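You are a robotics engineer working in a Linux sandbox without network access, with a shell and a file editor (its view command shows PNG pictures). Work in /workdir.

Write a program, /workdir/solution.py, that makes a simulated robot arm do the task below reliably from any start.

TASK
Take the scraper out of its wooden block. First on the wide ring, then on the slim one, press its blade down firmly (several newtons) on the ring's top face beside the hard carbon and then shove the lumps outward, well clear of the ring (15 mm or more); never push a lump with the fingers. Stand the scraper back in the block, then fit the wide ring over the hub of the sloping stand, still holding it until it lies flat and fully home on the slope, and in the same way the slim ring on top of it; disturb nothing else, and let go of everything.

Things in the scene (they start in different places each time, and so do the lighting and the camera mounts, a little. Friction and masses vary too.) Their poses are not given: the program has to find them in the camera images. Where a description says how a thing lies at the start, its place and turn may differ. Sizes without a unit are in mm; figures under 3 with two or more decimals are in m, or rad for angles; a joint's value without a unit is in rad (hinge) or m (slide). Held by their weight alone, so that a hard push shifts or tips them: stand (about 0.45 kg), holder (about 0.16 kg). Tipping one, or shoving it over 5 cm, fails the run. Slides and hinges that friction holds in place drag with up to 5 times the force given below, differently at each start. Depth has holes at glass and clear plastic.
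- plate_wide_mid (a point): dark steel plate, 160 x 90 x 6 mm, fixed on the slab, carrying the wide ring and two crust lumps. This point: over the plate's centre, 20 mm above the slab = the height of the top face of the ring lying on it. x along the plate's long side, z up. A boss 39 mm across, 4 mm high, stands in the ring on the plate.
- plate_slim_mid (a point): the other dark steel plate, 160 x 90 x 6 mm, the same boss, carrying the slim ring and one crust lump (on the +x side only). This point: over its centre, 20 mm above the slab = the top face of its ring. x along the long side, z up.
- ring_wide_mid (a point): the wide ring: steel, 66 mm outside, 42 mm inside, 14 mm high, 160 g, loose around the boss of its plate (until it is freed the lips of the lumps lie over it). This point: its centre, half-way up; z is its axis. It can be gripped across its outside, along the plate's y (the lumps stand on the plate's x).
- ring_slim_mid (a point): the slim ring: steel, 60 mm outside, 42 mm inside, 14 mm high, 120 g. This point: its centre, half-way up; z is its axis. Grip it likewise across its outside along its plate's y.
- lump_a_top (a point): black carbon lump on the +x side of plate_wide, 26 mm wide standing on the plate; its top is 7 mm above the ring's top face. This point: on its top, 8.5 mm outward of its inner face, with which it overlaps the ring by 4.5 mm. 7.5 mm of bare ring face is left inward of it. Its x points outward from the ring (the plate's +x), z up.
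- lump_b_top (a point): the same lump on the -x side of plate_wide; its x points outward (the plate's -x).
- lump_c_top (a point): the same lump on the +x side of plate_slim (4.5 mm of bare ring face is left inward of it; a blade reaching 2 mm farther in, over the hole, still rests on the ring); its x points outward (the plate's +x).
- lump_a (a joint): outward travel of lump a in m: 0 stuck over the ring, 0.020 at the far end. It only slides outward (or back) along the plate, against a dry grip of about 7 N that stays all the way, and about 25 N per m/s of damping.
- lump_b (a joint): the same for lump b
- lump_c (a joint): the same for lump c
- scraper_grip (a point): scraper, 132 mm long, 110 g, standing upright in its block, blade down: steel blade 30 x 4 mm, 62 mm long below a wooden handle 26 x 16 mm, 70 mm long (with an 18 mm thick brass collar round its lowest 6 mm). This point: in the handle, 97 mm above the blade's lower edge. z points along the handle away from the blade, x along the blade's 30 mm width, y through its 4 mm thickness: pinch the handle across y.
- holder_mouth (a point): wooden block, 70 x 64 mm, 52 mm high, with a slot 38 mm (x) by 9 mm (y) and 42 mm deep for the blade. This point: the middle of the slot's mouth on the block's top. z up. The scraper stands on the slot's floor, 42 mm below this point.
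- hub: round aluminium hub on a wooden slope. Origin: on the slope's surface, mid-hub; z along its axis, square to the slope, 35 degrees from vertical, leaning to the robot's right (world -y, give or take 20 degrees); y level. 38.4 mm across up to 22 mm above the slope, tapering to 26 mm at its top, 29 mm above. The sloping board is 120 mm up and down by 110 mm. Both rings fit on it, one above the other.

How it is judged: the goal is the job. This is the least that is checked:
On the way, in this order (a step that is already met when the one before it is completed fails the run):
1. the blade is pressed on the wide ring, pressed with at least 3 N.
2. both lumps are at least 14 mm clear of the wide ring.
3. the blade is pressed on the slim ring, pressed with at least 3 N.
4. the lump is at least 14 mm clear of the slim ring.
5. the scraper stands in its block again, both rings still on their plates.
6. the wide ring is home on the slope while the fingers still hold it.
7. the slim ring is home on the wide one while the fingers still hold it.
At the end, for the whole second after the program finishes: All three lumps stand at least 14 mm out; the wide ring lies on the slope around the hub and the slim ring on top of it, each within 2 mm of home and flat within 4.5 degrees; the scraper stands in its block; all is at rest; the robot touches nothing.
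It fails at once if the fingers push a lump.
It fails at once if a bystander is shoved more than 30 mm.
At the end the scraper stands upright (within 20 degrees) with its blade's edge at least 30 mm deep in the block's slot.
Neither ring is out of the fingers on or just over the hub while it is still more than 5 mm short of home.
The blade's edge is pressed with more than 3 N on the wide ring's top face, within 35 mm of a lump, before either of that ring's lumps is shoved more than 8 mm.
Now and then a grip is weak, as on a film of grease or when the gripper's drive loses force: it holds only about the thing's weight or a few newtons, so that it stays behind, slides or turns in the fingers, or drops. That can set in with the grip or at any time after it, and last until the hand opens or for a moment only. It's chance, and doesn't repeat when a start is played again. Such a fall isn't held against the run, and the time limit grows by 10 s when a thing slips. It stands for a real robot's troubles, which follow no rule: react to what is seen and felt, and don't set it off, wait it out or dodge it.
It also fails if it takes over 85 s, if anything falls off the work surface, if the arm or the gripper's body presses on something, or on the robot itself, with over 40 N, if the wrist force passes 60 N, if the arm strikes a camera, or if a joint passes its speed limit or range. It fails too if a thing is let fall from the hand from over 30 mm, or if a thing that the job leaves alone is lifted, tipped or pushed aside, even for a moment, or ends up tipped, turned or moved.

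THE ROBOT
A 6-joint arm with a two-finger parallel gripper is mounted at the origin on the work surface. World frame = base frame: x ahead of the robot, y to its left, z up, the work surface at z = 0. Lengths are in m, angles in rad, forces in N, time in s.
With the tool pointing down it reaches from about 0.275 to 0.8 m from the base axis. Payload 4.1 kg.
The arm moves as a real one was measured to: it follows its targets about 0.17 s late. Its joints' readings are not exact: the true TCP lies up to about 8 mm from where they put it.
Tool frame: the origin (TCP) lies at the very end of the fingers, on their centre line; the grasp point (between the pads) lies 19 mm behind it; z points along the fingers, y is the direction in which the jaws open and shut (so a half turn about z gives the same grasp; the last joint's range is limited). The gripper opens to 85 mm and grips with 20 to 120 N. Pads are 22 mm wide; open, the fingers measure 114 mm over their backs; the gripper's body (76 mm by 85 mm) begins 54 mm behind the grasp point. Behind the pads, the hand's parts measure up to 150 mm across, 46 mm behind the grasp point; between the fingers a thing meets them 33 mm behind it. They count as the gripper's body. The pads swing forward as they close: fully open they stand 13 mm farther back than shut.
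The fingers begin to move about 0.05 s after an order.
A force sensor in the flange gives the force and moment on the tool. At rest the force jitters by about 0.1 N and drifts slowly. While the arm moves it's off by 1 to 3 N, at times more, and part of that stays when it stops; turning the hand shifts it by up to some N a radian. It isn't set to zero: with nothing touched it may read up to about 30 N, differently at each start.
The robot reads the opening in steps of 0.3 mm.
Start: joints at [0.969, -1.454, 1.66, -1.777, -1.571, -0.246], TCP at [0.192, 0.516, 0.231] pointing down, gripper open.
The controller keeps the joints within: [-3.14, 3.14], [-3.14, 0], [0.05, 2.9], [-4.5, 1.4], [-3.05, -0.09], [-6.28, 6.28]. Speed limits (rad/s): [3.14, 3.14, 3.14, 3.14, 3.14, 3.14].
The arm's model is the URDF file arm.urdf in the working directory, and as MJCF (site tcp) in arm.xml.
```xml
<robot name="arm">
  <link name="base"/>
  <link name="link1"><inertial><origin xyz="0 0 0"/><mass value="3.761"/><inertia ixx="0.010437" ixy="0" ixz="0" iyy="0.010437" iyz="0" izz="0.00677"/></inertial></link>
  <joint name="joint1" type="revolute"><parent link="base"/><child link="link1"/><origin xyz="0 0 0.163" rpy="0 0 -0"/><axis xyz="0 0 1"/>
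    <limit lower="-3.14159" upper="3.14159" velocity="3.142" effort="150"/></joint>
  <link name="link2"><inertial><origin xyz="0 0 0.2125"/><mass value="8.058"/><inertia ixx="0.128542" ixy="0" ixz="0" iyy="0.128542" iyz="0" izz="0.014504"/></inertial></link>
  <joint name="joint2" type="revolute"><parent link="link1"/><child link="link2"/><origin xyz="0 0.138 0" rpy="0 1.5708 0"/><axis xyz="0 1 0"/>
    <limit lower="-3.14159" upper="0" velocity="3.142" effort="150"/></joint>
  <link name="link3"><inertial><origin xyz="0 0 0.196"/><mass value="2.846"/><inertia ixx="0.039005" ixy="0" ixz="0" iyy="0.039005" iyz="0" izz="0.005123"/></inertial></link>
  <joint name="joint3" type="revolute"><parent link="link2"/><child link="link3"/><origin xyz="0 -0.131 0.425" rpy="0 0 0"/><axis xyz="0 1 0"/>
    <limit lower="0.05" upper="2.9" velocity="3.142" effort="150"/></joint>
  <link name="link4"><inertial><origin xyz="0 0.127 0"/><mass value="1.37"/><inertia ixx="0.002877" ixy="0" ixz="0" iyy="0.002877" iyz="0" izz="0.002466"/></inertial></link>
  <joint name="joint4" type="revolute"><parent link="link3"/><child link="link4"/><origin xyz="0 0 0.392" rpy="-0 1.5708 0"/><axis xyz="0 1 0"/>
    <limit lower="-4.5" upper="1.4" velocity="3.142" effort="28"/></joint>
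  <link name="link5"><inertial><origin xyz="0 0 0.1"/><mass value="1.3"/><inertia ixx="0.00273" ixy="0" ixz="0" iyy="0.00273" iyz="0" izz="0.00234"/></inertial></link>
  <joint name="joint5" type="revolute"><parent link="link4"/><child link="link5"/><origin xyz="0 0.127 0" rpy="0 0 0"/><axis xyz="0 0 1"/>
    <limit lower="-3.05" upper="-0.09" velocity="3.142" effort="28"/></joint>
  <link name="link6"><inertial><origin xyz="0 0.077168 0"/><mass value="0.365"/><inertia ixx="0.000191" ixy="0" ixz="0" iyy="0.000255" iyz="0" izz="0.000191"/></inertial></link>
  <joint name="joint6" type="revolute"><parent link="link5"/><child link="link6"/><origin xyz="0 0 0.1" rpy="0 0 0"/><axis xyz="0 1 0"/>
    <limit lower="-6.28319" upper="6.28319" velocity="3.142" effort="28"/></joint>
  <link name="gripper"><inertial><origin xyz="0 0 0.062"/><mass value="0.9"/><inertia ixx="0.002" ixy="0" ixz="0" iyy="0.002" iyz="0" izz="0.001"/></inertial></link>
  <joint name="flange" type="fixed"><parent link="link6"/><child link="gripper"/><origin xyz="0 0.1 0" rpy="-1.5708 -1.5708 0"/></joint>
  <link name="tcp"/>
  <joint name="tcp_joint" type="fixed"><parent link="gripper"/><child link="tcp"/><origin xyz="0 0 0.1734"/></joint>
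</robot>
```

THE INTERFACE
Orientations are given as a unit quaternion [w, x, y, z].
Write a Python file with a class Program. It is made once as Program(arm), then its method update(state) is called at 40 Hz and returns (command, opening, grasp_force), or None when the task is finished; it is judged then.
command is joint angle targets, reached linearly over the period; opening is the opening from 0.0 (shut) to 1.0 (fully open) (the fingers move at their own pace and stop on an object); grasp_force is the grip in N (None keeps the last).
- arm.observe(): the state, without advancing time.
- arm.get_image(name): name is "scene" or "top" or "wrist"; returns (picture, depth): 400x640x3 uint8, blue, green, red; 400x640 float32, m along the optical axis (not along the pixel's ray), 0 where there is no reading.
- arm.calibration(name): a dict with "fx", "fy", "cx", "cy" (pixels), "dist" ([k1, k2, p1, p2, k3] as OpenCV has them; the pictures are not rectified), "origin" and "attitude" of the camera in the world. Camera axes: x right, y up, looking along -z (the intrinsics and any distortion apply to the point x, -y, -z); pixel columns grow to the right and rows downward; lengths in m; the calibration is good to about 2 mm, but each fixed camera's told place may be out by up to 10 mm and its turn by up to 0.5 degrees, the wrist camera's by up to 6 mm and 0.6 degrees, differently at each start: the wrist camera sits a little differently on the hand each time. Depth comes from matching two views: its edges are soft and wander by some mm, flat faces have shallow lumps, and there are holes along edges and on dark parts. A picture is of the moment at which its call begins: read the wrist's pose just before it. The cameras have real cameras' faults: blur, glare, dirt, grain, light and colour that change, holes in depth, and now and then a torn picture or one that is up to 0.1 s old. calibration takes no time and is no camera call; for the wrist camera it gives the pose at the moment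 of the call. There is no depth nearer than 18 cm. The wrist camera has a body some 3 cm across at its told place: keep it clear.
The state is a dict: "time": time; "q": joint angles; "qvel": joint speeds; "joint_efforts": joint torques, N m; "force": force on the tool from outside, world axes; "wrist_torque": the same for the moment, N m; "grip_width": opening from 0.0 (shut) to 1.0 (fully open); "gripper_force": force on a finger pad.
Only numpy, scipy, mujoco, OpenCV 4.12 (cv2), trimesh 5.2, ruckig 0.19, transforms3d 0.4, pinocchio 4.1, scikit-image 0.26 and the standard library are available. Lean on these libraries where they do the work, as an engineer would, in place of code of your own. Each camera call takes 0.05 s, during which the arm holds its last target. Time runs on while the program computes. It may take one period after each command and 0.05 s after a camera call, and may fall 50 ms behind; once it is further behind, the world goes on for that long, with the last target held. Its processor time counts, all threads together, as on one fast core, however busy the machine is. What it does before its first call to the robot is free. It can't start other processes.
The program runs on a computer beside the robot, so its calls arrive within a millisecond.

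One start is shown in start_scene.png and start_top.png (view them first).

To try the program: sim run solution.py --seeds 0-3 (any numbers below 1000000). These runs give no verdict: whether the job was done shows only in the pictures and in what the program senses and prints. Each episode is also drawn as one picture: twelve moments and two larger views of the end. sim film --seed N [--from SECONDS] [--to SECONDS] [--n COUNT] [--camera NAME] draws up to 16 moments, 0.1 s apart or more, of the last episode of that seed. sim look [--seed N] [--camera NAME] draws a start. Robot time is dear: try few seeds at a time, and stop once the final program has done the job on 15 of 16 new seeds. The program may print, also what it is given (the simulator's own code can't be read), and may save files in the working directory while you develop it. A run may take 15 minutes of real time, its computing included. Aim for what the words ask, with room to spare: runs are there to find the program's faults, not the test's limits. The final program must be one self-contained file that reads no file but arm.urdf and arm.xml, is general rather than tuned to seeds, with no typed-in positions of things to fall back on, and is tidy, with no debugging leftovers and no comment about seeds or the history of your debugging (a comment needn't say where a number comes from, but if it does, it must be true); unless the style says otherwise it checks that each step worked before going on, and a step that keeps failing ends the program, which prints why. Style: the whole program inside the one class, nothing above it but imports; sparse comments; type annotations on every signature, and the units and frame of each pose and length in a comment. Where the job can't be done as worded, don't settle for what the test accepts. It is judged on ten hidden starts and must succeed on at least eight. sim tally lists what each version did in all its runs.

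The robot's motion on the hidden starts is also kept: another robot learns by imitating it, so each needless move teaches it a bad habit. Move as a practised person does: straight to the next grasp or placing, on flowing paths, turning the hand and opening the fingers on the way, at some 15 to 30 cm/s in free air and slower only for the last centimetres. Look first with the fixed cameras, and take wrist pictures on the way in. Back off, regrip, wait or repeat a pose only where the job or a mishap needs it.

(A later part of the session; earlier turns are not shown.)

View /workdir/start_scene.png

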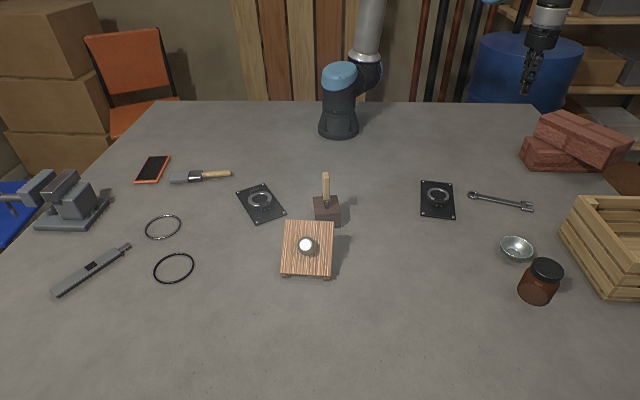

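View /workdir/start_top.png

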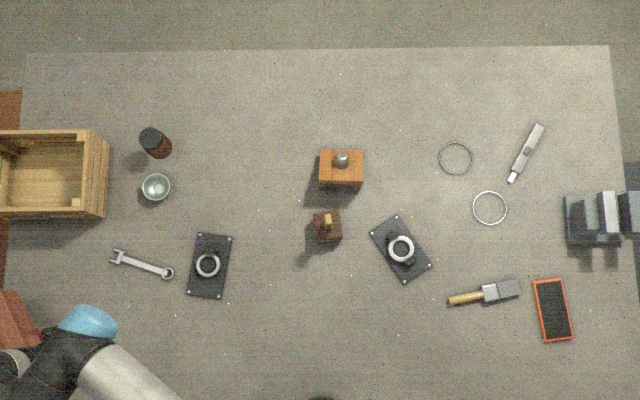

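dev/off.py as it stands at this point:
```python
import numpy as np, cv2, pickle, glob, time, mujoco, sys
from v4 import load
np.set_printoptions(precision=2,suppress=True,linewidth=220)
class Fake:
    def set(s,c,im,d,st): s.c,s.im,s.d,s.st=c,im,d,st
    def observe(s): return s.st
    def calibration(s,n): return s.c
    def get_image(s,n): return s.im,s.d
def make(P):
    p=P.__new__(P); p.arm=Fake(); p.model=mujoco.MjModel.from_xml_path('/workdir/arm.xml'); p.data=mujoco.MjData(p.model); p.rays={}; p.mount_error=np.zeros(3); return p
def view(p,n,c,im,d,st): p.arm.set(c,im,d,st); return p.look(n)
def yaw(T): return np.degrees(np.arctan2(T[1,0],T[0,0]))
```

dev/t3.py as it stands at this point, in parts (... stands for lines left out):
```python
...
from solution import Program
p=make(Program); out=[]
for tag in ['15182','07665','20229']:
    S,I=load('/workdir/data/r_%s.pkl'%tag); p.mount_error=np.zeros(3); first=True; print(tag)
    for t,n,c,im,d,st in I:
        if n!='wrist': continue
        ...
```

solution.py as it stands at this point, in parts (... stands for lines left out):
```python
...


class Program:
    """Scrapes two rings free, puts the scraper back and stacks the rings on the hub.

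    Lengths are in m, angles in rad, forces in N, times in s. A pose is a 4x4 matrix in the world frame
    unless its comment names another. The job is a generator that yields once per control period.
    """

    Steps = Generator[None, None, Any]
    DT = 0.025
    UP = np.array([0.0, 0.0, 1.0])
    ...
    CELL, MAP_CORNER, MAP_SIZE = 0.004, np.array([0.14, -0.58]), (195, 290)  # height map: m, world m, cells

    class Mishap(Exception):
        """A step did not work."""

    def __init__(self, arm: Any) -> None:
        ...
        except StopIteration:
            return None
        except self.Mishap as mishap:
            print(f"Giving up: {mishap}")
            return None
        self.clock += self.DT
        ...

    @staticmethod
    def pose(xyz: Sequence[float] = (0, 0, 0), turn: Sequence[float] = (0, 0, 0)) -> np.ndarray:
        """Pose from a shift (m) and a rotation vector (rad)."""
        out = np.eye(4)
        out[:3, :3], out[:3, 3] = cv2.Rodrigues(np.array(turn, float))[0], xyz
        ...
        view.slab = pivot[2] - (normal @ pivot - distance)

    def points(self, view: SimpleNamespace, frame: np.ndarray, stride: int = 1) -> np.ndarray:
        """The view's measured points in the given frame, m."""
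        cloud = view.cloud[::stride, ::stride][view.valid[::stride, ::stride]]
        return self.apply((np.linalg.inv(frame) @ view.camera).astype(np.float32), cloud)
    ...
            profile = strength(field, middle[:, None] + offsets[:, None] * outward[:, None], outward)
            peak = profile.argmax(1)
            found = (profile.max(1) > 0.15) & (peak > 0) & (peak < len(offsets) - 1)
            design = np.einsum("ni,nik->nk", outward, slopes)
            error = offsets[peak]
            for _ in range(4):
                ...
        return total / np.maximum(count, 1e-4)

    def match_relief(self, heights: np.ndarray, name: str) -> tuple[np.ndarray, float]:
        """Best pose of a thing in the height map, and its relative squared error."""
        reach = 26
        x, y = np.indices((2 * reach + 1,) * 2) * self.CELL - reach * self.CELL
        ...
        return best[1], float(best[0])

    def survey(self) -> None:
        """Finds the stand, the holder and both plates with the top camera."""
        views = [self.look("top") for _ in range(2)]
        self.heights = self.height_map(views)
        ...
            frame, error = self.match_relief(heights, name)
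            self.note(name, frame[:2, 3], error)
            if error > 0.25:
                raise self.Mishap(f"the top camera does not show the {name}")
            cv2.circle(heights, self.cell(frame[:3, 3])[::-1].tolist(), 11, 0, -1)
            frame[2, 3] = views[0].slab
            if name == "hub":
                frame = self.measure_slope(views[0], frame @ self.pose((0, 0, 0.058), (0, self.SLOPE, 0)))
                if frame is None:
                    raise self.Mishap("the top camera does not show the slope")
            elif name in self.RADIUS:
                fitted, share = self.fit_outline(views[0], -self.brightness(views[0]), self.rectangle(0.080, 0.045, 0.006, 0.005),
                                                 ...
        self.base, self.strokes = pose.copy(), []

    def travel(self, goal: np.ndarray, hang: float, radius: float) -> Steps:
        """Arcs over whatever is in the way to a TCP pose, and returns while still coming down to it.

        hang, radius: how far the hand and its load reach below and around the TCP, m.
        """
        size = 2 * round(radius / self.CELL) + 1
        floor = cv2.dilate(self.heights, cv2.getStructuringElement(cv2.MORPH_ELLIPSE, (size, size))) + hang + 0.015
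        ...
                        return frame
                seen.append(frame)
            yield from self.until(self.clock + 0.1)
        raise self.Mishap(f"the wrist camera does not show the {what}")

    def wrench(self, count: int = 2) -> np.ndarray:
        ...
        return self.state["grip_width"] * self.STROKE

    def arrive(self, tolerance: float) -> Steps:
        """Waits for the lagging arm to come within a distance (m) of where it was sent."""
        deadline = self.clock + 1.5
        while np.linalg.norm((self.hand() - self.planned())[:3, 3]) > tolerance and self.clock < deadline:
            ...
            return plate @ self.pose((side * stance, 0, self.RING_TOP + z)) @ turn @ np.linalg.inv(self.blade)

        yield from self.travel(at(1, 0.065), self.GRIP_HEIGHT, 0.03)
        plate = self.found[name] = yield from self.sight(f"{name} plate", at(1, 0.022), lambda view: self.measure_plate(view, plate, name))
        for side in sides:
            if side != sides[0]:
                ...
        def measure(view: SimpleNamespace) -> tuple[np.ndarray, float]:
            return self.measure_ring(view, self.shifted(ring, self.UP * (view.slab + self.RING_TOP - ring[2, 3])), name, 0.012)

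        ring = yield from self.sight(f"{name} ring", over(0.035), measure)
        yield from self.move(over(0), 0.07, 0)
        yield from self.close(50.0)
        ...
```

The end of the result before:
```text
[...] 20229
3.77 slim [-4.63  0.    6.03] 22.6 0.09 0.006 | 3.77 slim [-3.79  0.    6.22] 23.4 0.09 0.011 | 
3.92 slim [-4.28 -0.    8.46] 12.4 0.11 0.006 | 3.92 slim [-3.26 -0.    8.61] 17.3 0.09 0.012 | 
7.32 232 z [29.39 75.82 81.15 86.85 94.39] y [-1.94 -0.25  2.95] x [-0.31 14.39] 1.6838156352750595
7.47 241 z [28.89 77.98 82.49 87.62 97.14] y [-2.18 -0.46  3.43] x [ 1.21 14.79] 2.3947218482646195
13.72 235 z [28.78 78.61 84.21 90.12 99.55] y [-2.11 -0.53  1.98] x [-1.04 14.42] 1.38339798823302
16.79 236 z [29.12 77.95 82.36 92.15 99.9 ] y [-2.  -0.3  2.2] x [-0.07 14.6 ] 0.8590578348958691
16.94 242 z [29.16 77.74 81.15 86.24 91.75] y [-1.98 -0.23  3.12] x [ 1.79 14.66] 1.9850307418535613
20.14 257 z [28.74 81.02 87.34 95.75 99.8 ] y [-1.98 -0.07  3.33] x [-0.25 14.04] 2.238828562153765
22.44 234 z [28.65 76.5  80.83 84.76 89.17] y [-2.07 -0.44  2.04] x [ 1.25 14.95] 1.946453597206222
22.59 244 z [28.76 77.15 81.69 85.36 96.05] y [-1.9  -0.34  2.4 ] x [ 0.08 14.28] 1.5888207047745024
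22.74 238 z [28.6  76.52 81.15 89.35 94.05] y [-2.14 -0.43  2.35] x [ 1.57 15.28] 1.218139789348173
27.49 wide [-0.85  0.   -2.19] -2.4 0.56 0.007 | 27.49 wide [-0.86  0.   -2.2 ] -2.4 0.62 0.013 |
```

```bash
cd /workdir/dev; cp ../pics/v.png ../pics/a.png; python3 t3.py >/dev/null
```

View /workdir/pics/v.png

View /workdir/pics/a.png

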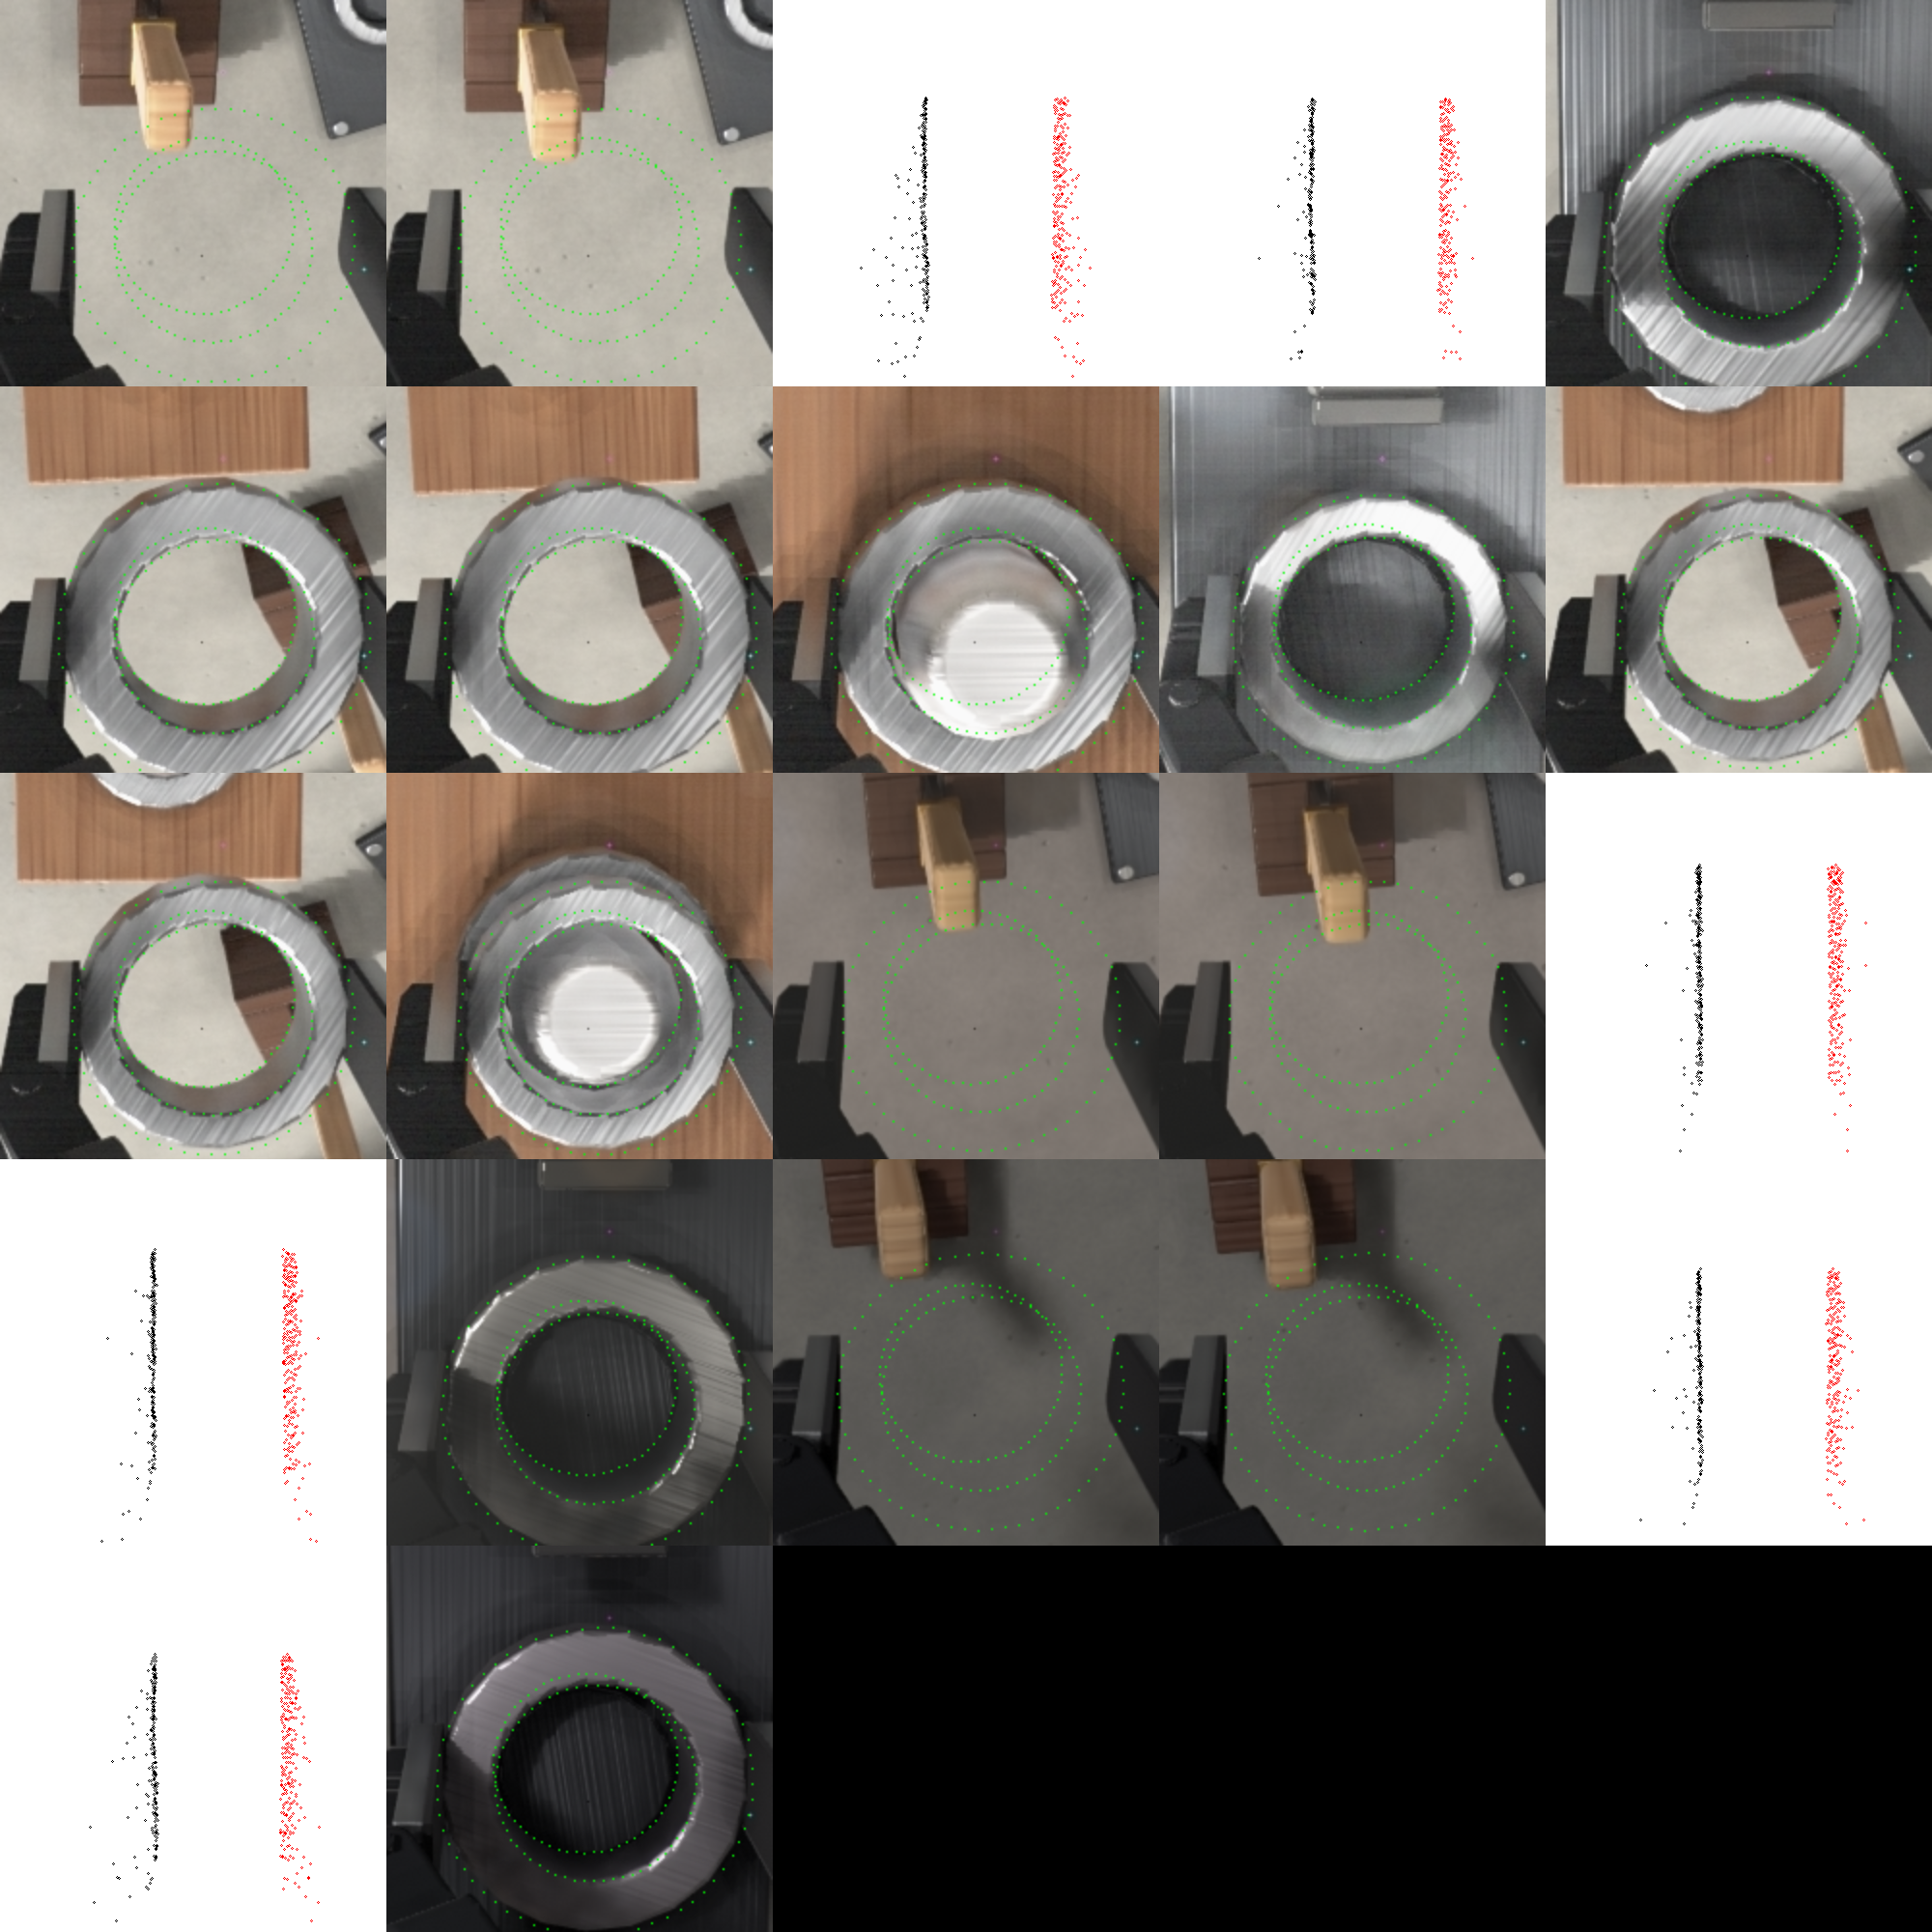

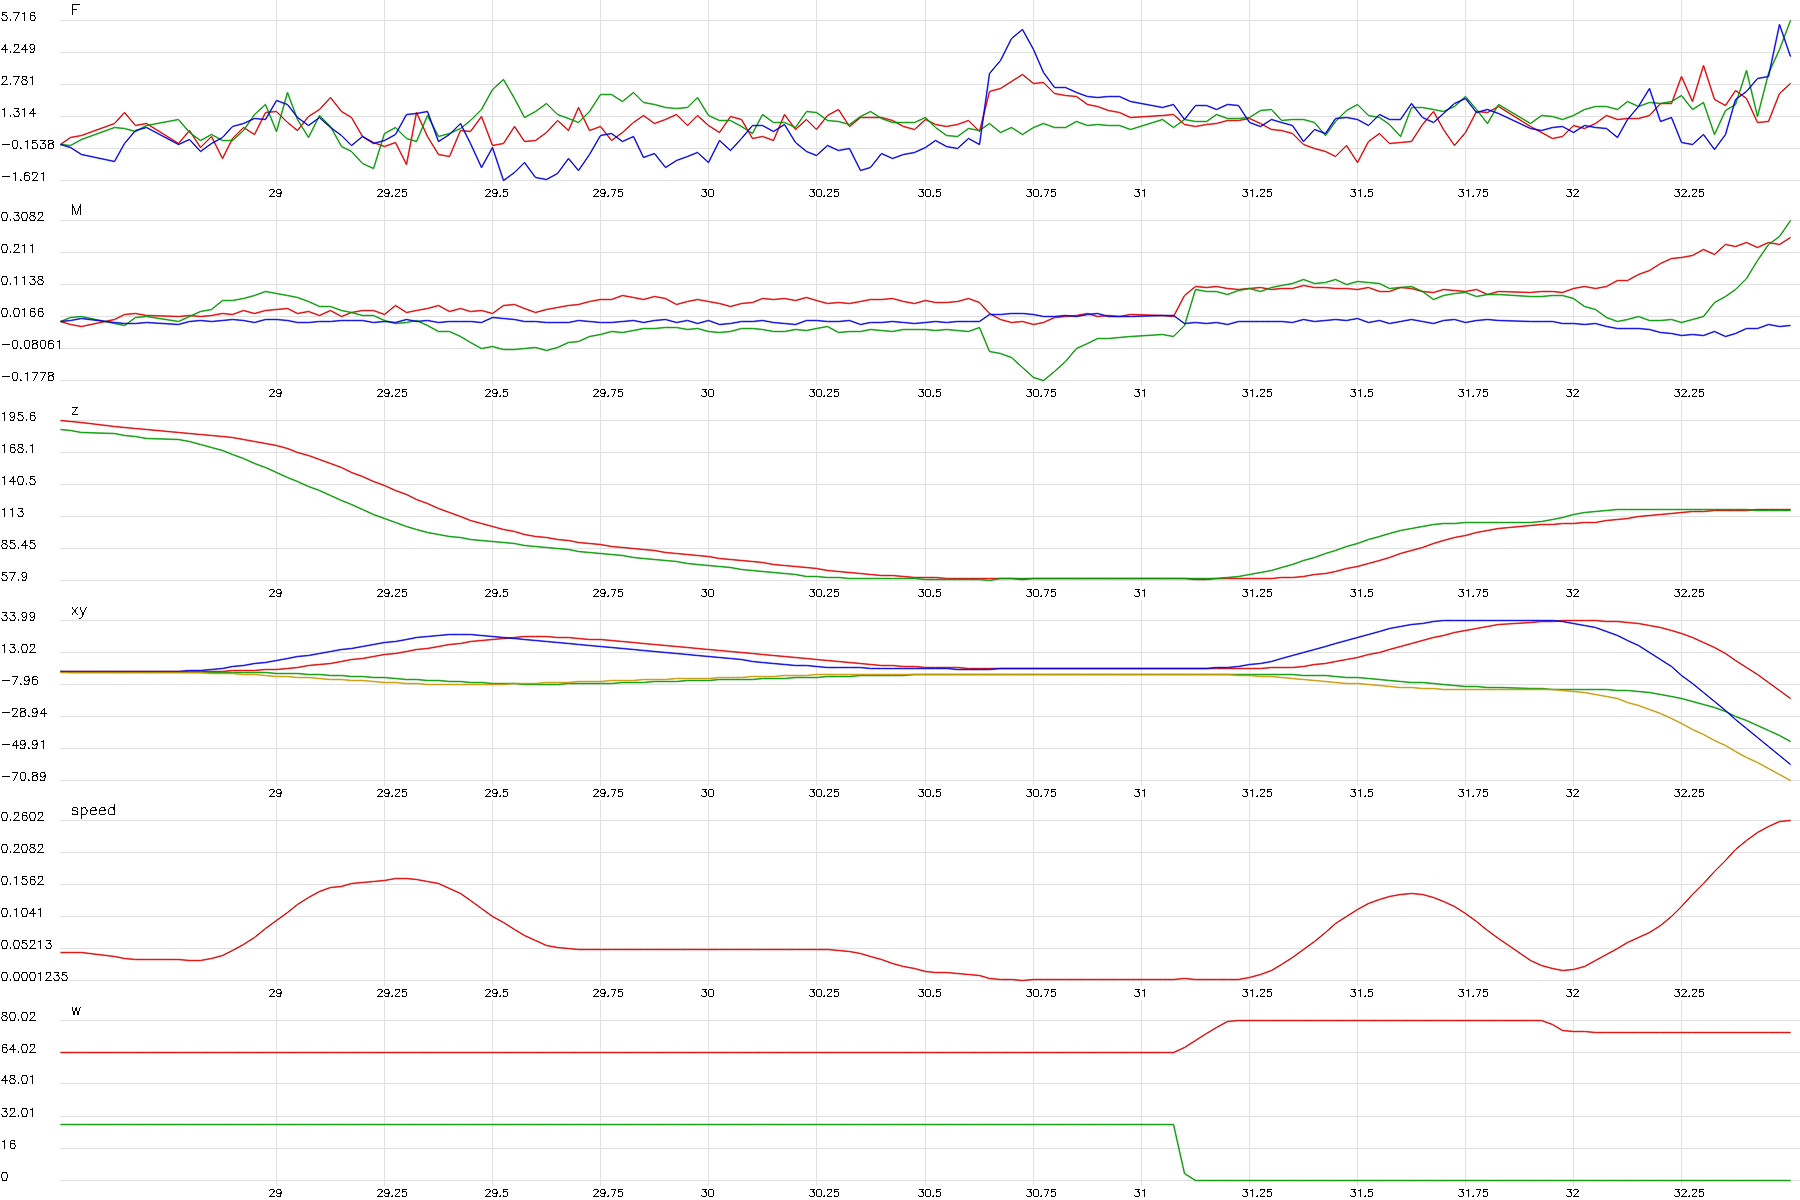

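```bash
cd /workdir; cp solution.py dev/v0.py; cat > dev/src.py <<'E'
from collections.abc import Callable, Generator, Sequence
from types import SimpleNamespace
from typing import Any

import cv2
import mujoco
import numpy as np
from scipy.optimize import least_squares
from scipy.spatial.transform import Rotation


class Program:
    """Scrapes two rings free, puts the scraper back and stacks the rings on the hub.

    Lengths are in m, angles in rad, forces in N, times in s. A pose is a 4x4 matrix, and poses, points and
    vectors are in the world frame unless a comment names another. The frames of the plates and the holder lie
    on the slab, a ring's in its top face, the scraper's in its edge, the hub's on the slope with x downhill.
    The job is a generator that yields once per control period.
    """

    Steps = Generator[None, None, Any]
    View = SimpleNamespace
    Stroke = SimpleNamespace
    Fit = tuple[np.ndarray, float]  # a pose, and the share of the model that the picture bears out

    DT = 0.025  # s
    UP = np.array([0.0, 0.0, 1.0])
    AHEAD = np.array([1.0, 0.0, 0.0])
    FLIP = np.diag([1.0, -1.0, -1.0, 1.0])  # from a thing's frame (z up) to the TCP's (z down)

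    RADIUS = {"wide": 0.033, "slim": 0.030}  # m
    HOME = {"wide": 0.014, "slim": 0.028}  # m from the slope to the top face of a ring that is home
    BORE, RING_HEIGHT = 0.021, 0.014  # m
    PLATE_TOP, BOSS_TOP, RING_TOP, LUMP_TOP = 0.006, 0.010, 0.020, 0.027  # m above the slab
    LIP, LUMP_TRAVEL = 0.0045, 0.020  # m along the plate's x
    HOLDER_TOP, SLOT_FLOOR, HANDLE_TOP = 0.052, 0.010, 0.142  # m above the slab
    HUB_HEIGHT, SLOPE = 0.029, np.radians(35)  # m, rad

    JAW_SPAN = 0.085  # m
    DROOP = np.array([0, 0.005, 0.004, 0, 0, 0])  # rad by which the loaded joints hang below their readings
    GRIP_HEIGHT = 0.084  # m from the blade's edge up to the TCP
    LEAN = np.radians(15)  # rad; taking a ring with the hand leaning back keeps the slope within reach
    CELL, MAP_CORNER, MAP_SIZE = 0.004, np.array([0.14, -0.58]), (195, 290)  # height map: m, world m, cells

    class Mishap(Exception):
        """A step did not work."""

    def __init__(self, arm: Any) -> None:
        self.model = mujoco.MjModel.from_xml_path("arm.xml")
        self.data = mujoco.MjData(self.model)
        self.arm = arm
        self.state = arm.observe()
        self.forces: list[np.ndarray] = []
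        self.clock = 0.0  # s of commanded motion; it stands still during camera calls
        self.target = np.array(self.state["q"], float)
        self.base = self.forward(self.target)  # TCP pose to which the running strokes are added
        self.strokes: list[Program.Stroke] = []
        self.opening, self.grip_force = self.JAW_SPAN, 20.0  # m, N

        self.mount_error = np.zeros(3)  # m, TCP frame
        self.top_error = np.zeros(3)  # m
        self.rays: dict[str, np.ndarray] = {}
        self.view = SimpleNamespace()
        self.heights = np.zeros(self.MAP_SIZE, np.float32)  # m above the slab
        self.found: dict[str, np.ndarray] = {}  # poses of the holder, the hub and the plates

        self.held: str | None = None
        self.load = np.eye(4)  # pose of the held thing in the TCP frame
        self.held_width = 0.0  # m
        self.taken_at = np.eye(4)  # TCP pose of the last grasp
        self.watch: str | None = None  # "width": react to a loss; "force": to a weak grip as well
        self.slipped = False
        self.in_block = True
        self.stuck = {"wide": [1, -1], "slim": [1]}  # sides, along the plate's x, with a lump still to shove
        self.on_plate = set(self.RADIUS)
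        self.seated: set[str] = set()
        self.steps = self.job()

    def update(self, state: dict[str, Any]) -> tuple[np.ndarray, float, float] | None:
        self.state = state
        self.forces.append(np.array(state["force"], float))
        try:
            if self.watch and self.width() < self.held_width - 0.004:
                self.steps.throw(self.Mishap(f"the {self.held} one is leaving the fingers"))
            elif self.watch == "force" and self.weak():
                self.steps.throw(self.Mishap("the grip went weak"))
            else:
                next(self.steps)
        except StopIteration:
            return None
        except self.Mishap as mishap:
            print(f"Giving up: {mishap}")
            return None
        self.clock += self.DT
        while self.strokes and self.strokes[0].end <= self.clock:
            self.base = self.planned(count=1)
            self.strokes.pop(0)
        self.target = self.inverse(self.planned(self.clock), self.target)
        return self.target.copy(), self.opening / self.JAW_SPAN, self.grip_force

    # ---------------------------------------------------------------- the job

    def job(self) -> Steps:
        yield from self.persist(self.survey)
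        yield from self.persist(self.calibrate_mount)
        for name in self.RADIUS:
            yield from self.persist(self.scrape, name)
        yield from self.persist(self.stow_scraper)
        for name in self.RADIUS:
            yield from self.persist(self.fit_ring, name)
        yield from self.arrive(0.002)
        print(f"Done after {self.state['time']:.1f} s")

    def persist(self, step: Callable[..., Steps], *args: str) -> Steps:
        """Runs a step; after a mishap it stops the arm and lets the step go on from how things then stand."""
        for _ in range(6):
            try:
                return (yield from step(*args))
            except self.Mishap as mishap:
                print(f"{self.state['time']:.1f} s: {mishap}")
                reason, self.watch = mishap, None
                self.stop()
                yield
        raise self.Mishap(f"{' '.join((step.__name__, *args))} keeps failing: {reason}")

    def survey(self) -> Steps:
        """Finds the stand, the holder and both plates with the top camera."""
        views = [self.look("top") for _ in range(2)]
        self.heights = self.height_map(views)
        heights = np.clip(self.heights, -0.01, 0.11)
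        for name in ("hub", "holder", "wide", "slim"):
            frame, error = self.match_relief(heights, name)
            self.note(name, frame[:2, 3], error)  #DEV
            if error > 0.25:
                raise self.Mishap(f"the top camera does not show the {name}")
            cv2.circle(heights, self.cell(frame[:3, 3])[::-1].tolist(), 11, 0, -1)
            frame[2, 3] = views[0].slab
            if name == "hub":
                frame, share = self.measure_slope(views[0], frame @ self.pose((0, 0, 0.058), (0, self.SLOPE, 0)))
                if share == 0:
                    raise self.Mishap("the top camera does not show the slope")
            elif name in self.RADIUS:
                outline = self.rectangle(0.080, 0.045, self.PLATE_TOP, 0.005)
                fitted, share = self.fit_outline(views[0], -self.brightness(views[0]), outline, frame,
                                                 (0.008, 0.008, 0, 0, 0, 0.2))
                frame = fitted if share > 0.6 else frame
            self.found[name] = self.raised(frame, -views[0].slab)
        self.mark_scraper(True)
        yield

    def calibrate_mount(self) -> Steps:
        error, share = self.measure_mount(self.look("wrist"))
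        self.note("mount", error * 1000, share)  #DEV
        if share < 0.5 or np.linalg.norm(error) > 0.009:
            onward = (self.found["holder"] - self.planned())[:3, 3] * [0.15, 0.15, 0]
            yield from self.move(self.shifted(self.planned(), onward), 0.2, 0)
            raise self.Mishap("the wrist camera does not show the pads")
        self.mount_error = error

    # ---------------------------------------------------------------- the scraper

    def take_scraper(self) -> Steps:
        holder = self.facing(self.found["holder"], self.AHEAD)
        self.opening = 0.06
        yield from self.travel(self.raised(holder, 0.20) @ self.FLIP, 0.005, 0.06)
        seen = yield from self.sight("holder", 0.045, self.measure_holder, holder)
        if not self.top_error.any():
            self.top_error = (holder - seen)[:3, 3]
            self.found = {name: self.shifted(frame, -self.top_error) for name, frame in self.found.items()}
            self.heights = np.roll(self.heights, np.round(-self.top_error[:2] / self.CELL).astype(int), (0, 1))
        self.found["holder"] = seen
        if not self.handle_in_block(self.view):
            self.mark_scraper(False)
            raise self.Mishap("the scraper is not in its block")
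        self.opening = 0.042
        yield from self.move(self.raised(seen, self.SLOT_FLOOR + self.GRIP_HEIGHT) @ self.FLIP, 0.1)
        self.mark_scraper(False)
        yield from self.grasp("scraper", self.raised(seen, self.SLOT_FLOOR))

    def mark_scraper(self, in_block: bool) -> None:
        self.in_block = in_block
        centre = self.cell(self.found["holder"][:3, 3])[::-1].tolist()
        cv2.circle(self.heights, centre, 8, self.HOLDER_TOP, -1)
        cv2.circle(self.heights, centre, 5, self.HANDLE_TOP if in_block else self.HOLDER_TOP, -1)

    def held_upright(self) -> bool:
        return self.held == "scraper" and self.load[2, 2] < -0.94

    def scrape(self, name: str) -> Steps:
        yield from self.review_grip()
        if not self.held_upright():
            yield from self.stow_scraper()
            yield from self.take_scraper()
        elif self.weak() or self.slipped:
            yield from self.restand()
        self.watch = "force"

        plate = self.found[name]
        heading = (self.planned() @ self.load)[:3, 0] + self.found["holder"][:3, 0] * 1e-3
        across = np.linalg.inv(plate) @ self.facing(plate @ self.pose(turn=(0, 0, np.pi / 2)), heading)
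        stance = self.RADIUS[name] - self.LIP - 0.006  # m from the ring's centre to the blade's

        def over(side: int, z: float) -> np.ndarray:
            """TCP pose with the edge z (m) above the ring, just inward of a lump."""
            return plate @ self.pose((side * stance, 0, self.RING_TOP + z)) @ across @ np.linalg.inv(self.load)

        sides = list(self.stuck[name])
        yield from self.travel(over(sides[0], 0.06), self.GRIP_HEIGHT, 0.03)
        plate = self.found[name] = yield from self.sight(f"{name} plate", 0.035, self.measure_plate, plate, name)
        stopped = {}
        for side in sides:
            if side == sides[0]:
                self.begin(over(side, (self.planned() @ self.load)[2, 3] - plate[2, 3] - self.RING_TOP), 0.08)
            else:
                yield from self.glide(over(side, 0.006), 0.15)
            gap, zero = yield from self.feel(over(side, 0), self.UP, 10.0, 10, ([0.002, 0.02], [0.008, 0.08]))
            if zero is None or abs(gap) > 0.004:
                self.slipped = gap < 0
                raise self.Mishap(f"the blade did not land on the {name} ring")
            stopped[side] = yield from self.shove(plate, name, side, zero)
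            back = -plate[:3, 0] * side * 0.007
            if self.weak():
                yield from self.move(self.shifted(self.hand(), back), 0.03, 0)
                raise self.Mishap("the grip went weak")
            self.watch = "force"
            if stopped[side] and side != sides[-1]:
                self.stuck[name].remove(side)
            yield from self.move(self.shifted(self.planned(), back + self.UP * 0.004), 0.1)

        yield from self.lift_off(0.05, 0.016)
        self.check_load(self.view)
        gaps = self.measure_lumps(self.view, plate, name)
        self.note("lumps", {k: round(v * 1000, 1) for k, v in gaps.items()}, stopped)  #DEV
        self.stuck[name] = [side for side, gap in gaps.items()
                            if not (gap > 0.014 or (stopped.get(side, True) and not gap < 0.012))]
        if self.stuck[name]:
            raise self.Mishap(f"a lump is not yet clear of the {name} ring")

    def shove(self, plate: np.ndarray, name: str, side: int, zero: np.ndarray) -> Steps:
        """Scrapes outward until the lump meets its stop; returns whether the stop was felt where it belongs."""
        self.watch = "width"
        outward = plate[:3, 0] * side
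        end = self.RADIUS[name] - self.LIP - 0.002 + self.LUMP_TRAVEL  # m from the ring's centre to the blade's
        height, drags, speed = self.hand()[2, 3] + 0.0002, [0.0], 0.0
        while True:
            force = self.force(2) - zero
            push = -force @ outward
            bend = 0.00011 * push  # m by which the edge trails the hand
            left = end - ((self.hand() @ self.load) - plate)[:3, 3] @ outward + bend
            if left > 0.003:
                drags.append(push)
            stopped = left <= 0.003 and push > np.median(drags[-8:]) + 6
            if stopped or left < -0.008 or np.linalg.norm(force) > 48:
                self.note("shoved", left * 1000, push, np.median(drags[-8:]))  #DEV
                return bool(stopped and left > -0.004 and not self.weak())
            speed += np.clip((0.03 if left > 0.006 and push < 38 else 0.012) - speed, -0.004, 0.004)
            lift = 4 * (height - self.hand()[2, 3]) + 0.0005 * max(force[2] - 3, 0)
            self.creep(outward * speed + self.UP * lift)
            yield

    def stow_scraper(self) -> Steps:
        yield from self.review_grip()
        if self.held and (self.weak() or self.slipped) and not self.over_slot(0.012):
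            yield from (self.restand() if self.held_upright() else self.set_down())
        if not self.held and not self.in_block:
            yield from self.fetch_scraper()
        if not self.held:
            return

        holder = self.found["holder"]
        if not self.over_slot(0.003):
            self.watch = "force" if not self.weak() else "width"
            if self.held_upright():
                holder = self.facing(holder, (self.planned() @ self.load)[:3, 0])
                yield from self.travel(self.raised(holder, self.HOLDER_TOP + 0.045) @ np.linalg.inv(self.load),
                                       self.GRIP_HEIGHT, 0.03)
                holder = self.found["holder"] = yield from self.sight("holder", 0.025, self.measure_holder, holder)
            else:
                seats = [self.raised(holder, self.SLOT_FLOOR) @ self.pose(turn=(0, 0, turn)) @ np.linalg.inv(self.load)
                         for turn in (0, np.pi)]
                seat = self.roomiest(seats, 0.045, self.map_points(), 1.0)
                holder = self.raised(seat @ self.load, -self.SLOT_FLOOR)
                yield from self.travel(self.raised(seat, 0.065), 0.09, 0.085)
                yield from self.arrive(0.003)
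        holder = self.facing(holder, (self.planned() @ self.load)[:3, 0])
        self.watch = "width"
        depth = self.HOLDER_TOP - self.SLOT_FLOOR
        mouth = 0.03 if self.held_upright() else 0.012  # m/s
        speeds = ([0.002, 0.012, depth - 0.012, depth - 0.004, depth + 0.004, depth + 0.018],
                  [0.010, 0.06, 0.06, mouth, mouth, 0.06])
        for aside in (0, 0.0035, -0.0035, 0.007, -0.007):
            seat = holder @ self.pose((0, aside, self.SLOT_FLOOR)) @ np.linalg.inv(self.load)
            level = self.raised(seat, (self.planned() - seat)[2, 3])
            if aside:
                yield from self.move(level, 0.05, 0)
            else:
                self.begin(level, 0.06)
            gap, _ = yield from self.feel(seat, self.UP, 3.0, 1, speeds)
            if gap < 0.010 or (self.slipped and gap < depth - 0.005):
                break
            yield from self.move(self.raised(self.hand(), 0.005), 0.05)
        else:
            self.slipped = True
            yield from self.move(self.raised(self.planned(), 0.02), 0.1, 0)
            raise self.Mishap("the blade does not find the slot")
        upright = self.held_upright()
        yield from self.release(0.045)
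        self.mark_scraper(True)
        if upright:
            yield from self.lift_off(0.07, 0.035)
            if not self.handle_in_block(self.view):
                self.mark_scraper(False)
                raise self.Mishap("the scraper does not stand in its block")

    def over_slot(self, tolerance: float) -> bool:
        """Whether the held blade is in line with the slot, within a tolerance (m) across it."""
        edge = np.linalg.inv(self.found["holder"]) @ self.hand() @ self.load
        return bool(abs(edge[0, 3]) < tolerance + 0.004 and abs(edge[1, 3]) < tolerance and abs(edge[0, 0]) > 0.99)

    def restand(self) -> Steps:
        """Stands the scraper on its edge between the fingers, and grips it afresh."""
        self.watch = "width"
        edge = self.hand() @ self.load
        name = min(self.RADIUS, key=self.distances(edge).get)
        x, y, z = (np.linalg.inv(self.found[name]) @ edge)[:3, 3]  # m, plate frame
        if self.over_slot(0.002):
            edge[2, 3] = self.found["holder"][2, 3] + self.SLOT_FLOOR
        elif abs(x) < 0.055 and abs(y) < 0.008 and z < 0.035:
            support = self.BOSS_TOP if abs(x) < 0.012 else self.RING_TOP if abs(x) < self.RADIUS[name] + 0.002 else self.PLATE_TOP
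            edge[2, 3] = self.found[name][2, 3] + support
        else:
            self.load = self.measure_blade(self.look("wrist"))[0]
            edge = self.level_frame(self.free_spot(0.04), edge[:3, 0])
            hang = self.load[2, 3]
            yield from self.travel(self.raised(edge, 0.016) @ np.linalg.inv(self.load), hang, 0.025)
        edge = self.level_frame(edge[:3, 3], edge[:3, 0])
        goal = edge @ np.linalg.inv(self.load)
        grip = self.raised(edge, self.GRIP_HEIGHT) @ self.FLIP
        yield from self.feel(goal, self.UP, 3.0, 1, ([0.002, 0.02], [0.012, 0.08]), max(0.001, (goal - grip)[2, 3]))
        yield from self.release(0.028)
        if abs((self.hand() - grip)[2, 3]) > 0.002:
            yield from self.move(grip, 0.1)
        yield from self.grasp("scraper", edge)

    def fetch_scraper(self) -> Steps:
        """Picks up a fallen scraper with the hand slanted, so that it can be stood in the block."""
        place = yield from self.search("scraper")
        if self.distances(self.pose(place))["holder"] < 0.02 and place[2] > 0.08:
            self.mark_scraper(True)
            return
        self.opening = 0.06
        look = self.level_frame(place, self.planned()[:3, 0])
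        yield from self.travel(self.raised(look, 0.10) @ self.FLIP, 0.005, 0.06)
        scraper = yield from self.sight("scraper", 0.03, self.measure_scraper, place)
        grips = []
        for quarter in range(4):
            half = 0.013 if quarter % 2 else 0.008  # m from the handle's axis to the face the hand comes from
            face = scraper @ self.pose(turn=(0, 0, quarter * np.pi / 2)) @ np.array(
                [[0, -1, 0, 0], [0, 0, 1, half], [-1, 0, 0, 0], [0, 0, 0, 1]])
            grips += [face @ self.pose((-along, 0, -0.0135 + 0.011 * np.sin(lean)), (0, -lean, 0)) @ self.FLIP
                      for lean in np.radians([45, 35]) for along in (0.080, 0.092, 0.104)]
        grip = self.roomiest([grip for grip in grips if grip[2, 2] < -0.45], 0.045, self.obstacles(scraper, 0.016), 0.0)
        self.opening = 0.045
        approach = grip @ self.pose((0, 0, -0.045))
        yield from self.move(self.raised(approach, 0.03), 0.2)
        yield from self.move(approach, 0.1)
        yield from self.glide(grip, 0.06)
        yield from self.grasp("scraper", scraper)

    # ---------------------------------------------------------------- the rings

    def ring_grip(self, name: str) -> np.ndarray:
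        """TCP pose in a ring's frame: on closing, the fingertips end 9 mm under its top face."""
        swing = 0.0572 - np.sqrt(0.0575 ** 2 - (self.RADIUS[name] - 0.0055) ** 2)  # m the pads stand back
        return self.pose((0.001, 0, -0.009), (0, -self.LEAN, 0)) @ self.FLIP @ self.pose((0, 0, swing))

    def take_ring(self, name: str) -> Steps:
        grip, opening = self.ring_grip(name), 2 * self.RADIUS[name] + 0.014
        if name in self.on_plate:
            self.on_plate.remove(name)
            self.opening = opening
            ring = self.raised(self.facing(self.found[name], self.AHEAD), self.RING_TOP)
            yield from self.travel(self.raised(ring, 0.08) @ grip, 0.005, 0.06)
            ring = yield from self.sight(f"{name} ring", 0.045, self.measure_lying_ring, ring, name)
        else:
            self.opening = opening
            place = yield from self.search(f"{name} ring")
            heading = self.planned()[:3, 0] if self.planned()[0, 0] > 0.5 else self.AHEAD
            yield from self.travel(self.raised(self.level_frame(place, heading), 0.08) @ grip, 0.005, 0.06)
            ring = yield from self.sight(f"{name} ring", 0.03, self.measure_loose_ring, place, name)
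            on_hub = self.distances(ring)["hub"] < 0.04
            turns = [0.0] if on_hub else np.radians(np.arange(-180, 180, 10))
            ring = self.slope_frame(ring[:3, 3], ring[:3, 2], self.found["hub"][:3, 0] if on_hub else heading)
            grips = [ring @ self.pose(turn=(0, 0, turn)) @ grip for turn in turns]
            ring = self.roomiest(grips, opening, self.obstacles(ring, self.RADIUS[name] + 0.002), 1.0) @ np.linalg.inv(grip)
            yield from self.move(ring @ self.pose((0, 0, 0.045)) @ grip, 0.15, 0.5)
        yield from self.move(ring @ grip, 0.07)
        yield from self.grasp(name, ring)

    def fit_ring(self, name: str) -> Steps:
        yield from self.review_grip()
        if self.held and (self.weak() or self.slipped):
            yield from self.set_down()
        if not self.held:
            yield from self.take_ring(name)
        self.watch = "force"
        hub = self.found["hub"]

        def over(x: float, z: float) -> np.ndarray:
            """TCP pose with the ring's top face at x, z (m) in the hub's frame."""
            return hub @ self.pose((x, 0, z)) @ np.linalg.inv(self.load)

        home = self.HOME[name]
        shift, turn = self.difference(self.hand(), over(0, home))
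        if np.linalg.norm(shift) > 0.005 or np.linalg.norm(turn) > 0.1:
            yield from self.leave_hub()
            yield from self.travel(over(-0.065, 0.095), 0.012, 0.06)
            hub = self.found["hub"] = yield from self.sight("hub", 0.03, self.measure_hub, hub)
            yield from self.move(over(0, self.HUB_HEIGHT + self.RING_HEIGHT + 0.014), 0.12, 0.8)
        for _ in range(3):
            self.watch = "width"
            gap, zero = yield from self.feel(over(0, home), hub[:3, 2], 5.0, 6, ([0.002, 0.012], [0.008, 0.05]), 0.002)
            if gap > 0.004:
                self.slipped = True
                raise self.Mishap(f"the {name} ring does not go home")
            if zero is not None and gap < 0.0015 and not self.weak():
                break
            grip = self.ring_grip(name)
            yield from self.release(2 * self.RADIUS[name] + 0.010)
            yield from self.move(hub @ self.pose((0, 0, home)) @ grip, 0.03)
            yield from self.grasp(name, hub @ self.pose((0, 0, home)))
        else:
            raise self.Mishap(f"the {name} ring does not feel seated")

        self.halt(self.hand())
        yield from self.release(2 * self.RADIUS[name] + 0.014)
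        yield from self.lift_off(0.06, 0.035)
        for _ in range(3):
            if self.ring_is_home(self.view, name):
                self.seated.add(name)
                return
            yield from self.until(self.clock + 0.1)
            self.look("wrist")
        raise self.Mishap(f"the {name} ring does not lie home")

    def leave_hub(self) -> Steps:
        """Draws a held ring off the hub, if it is on it."""
        x, y, z = (np.linalg.inv(self.found["hub"]) @ self.hand() @ self.load)[:3, 3]  # m, hub frame
        if np.hypot(x, y) < 0.04 and 0 < z < 0.055:
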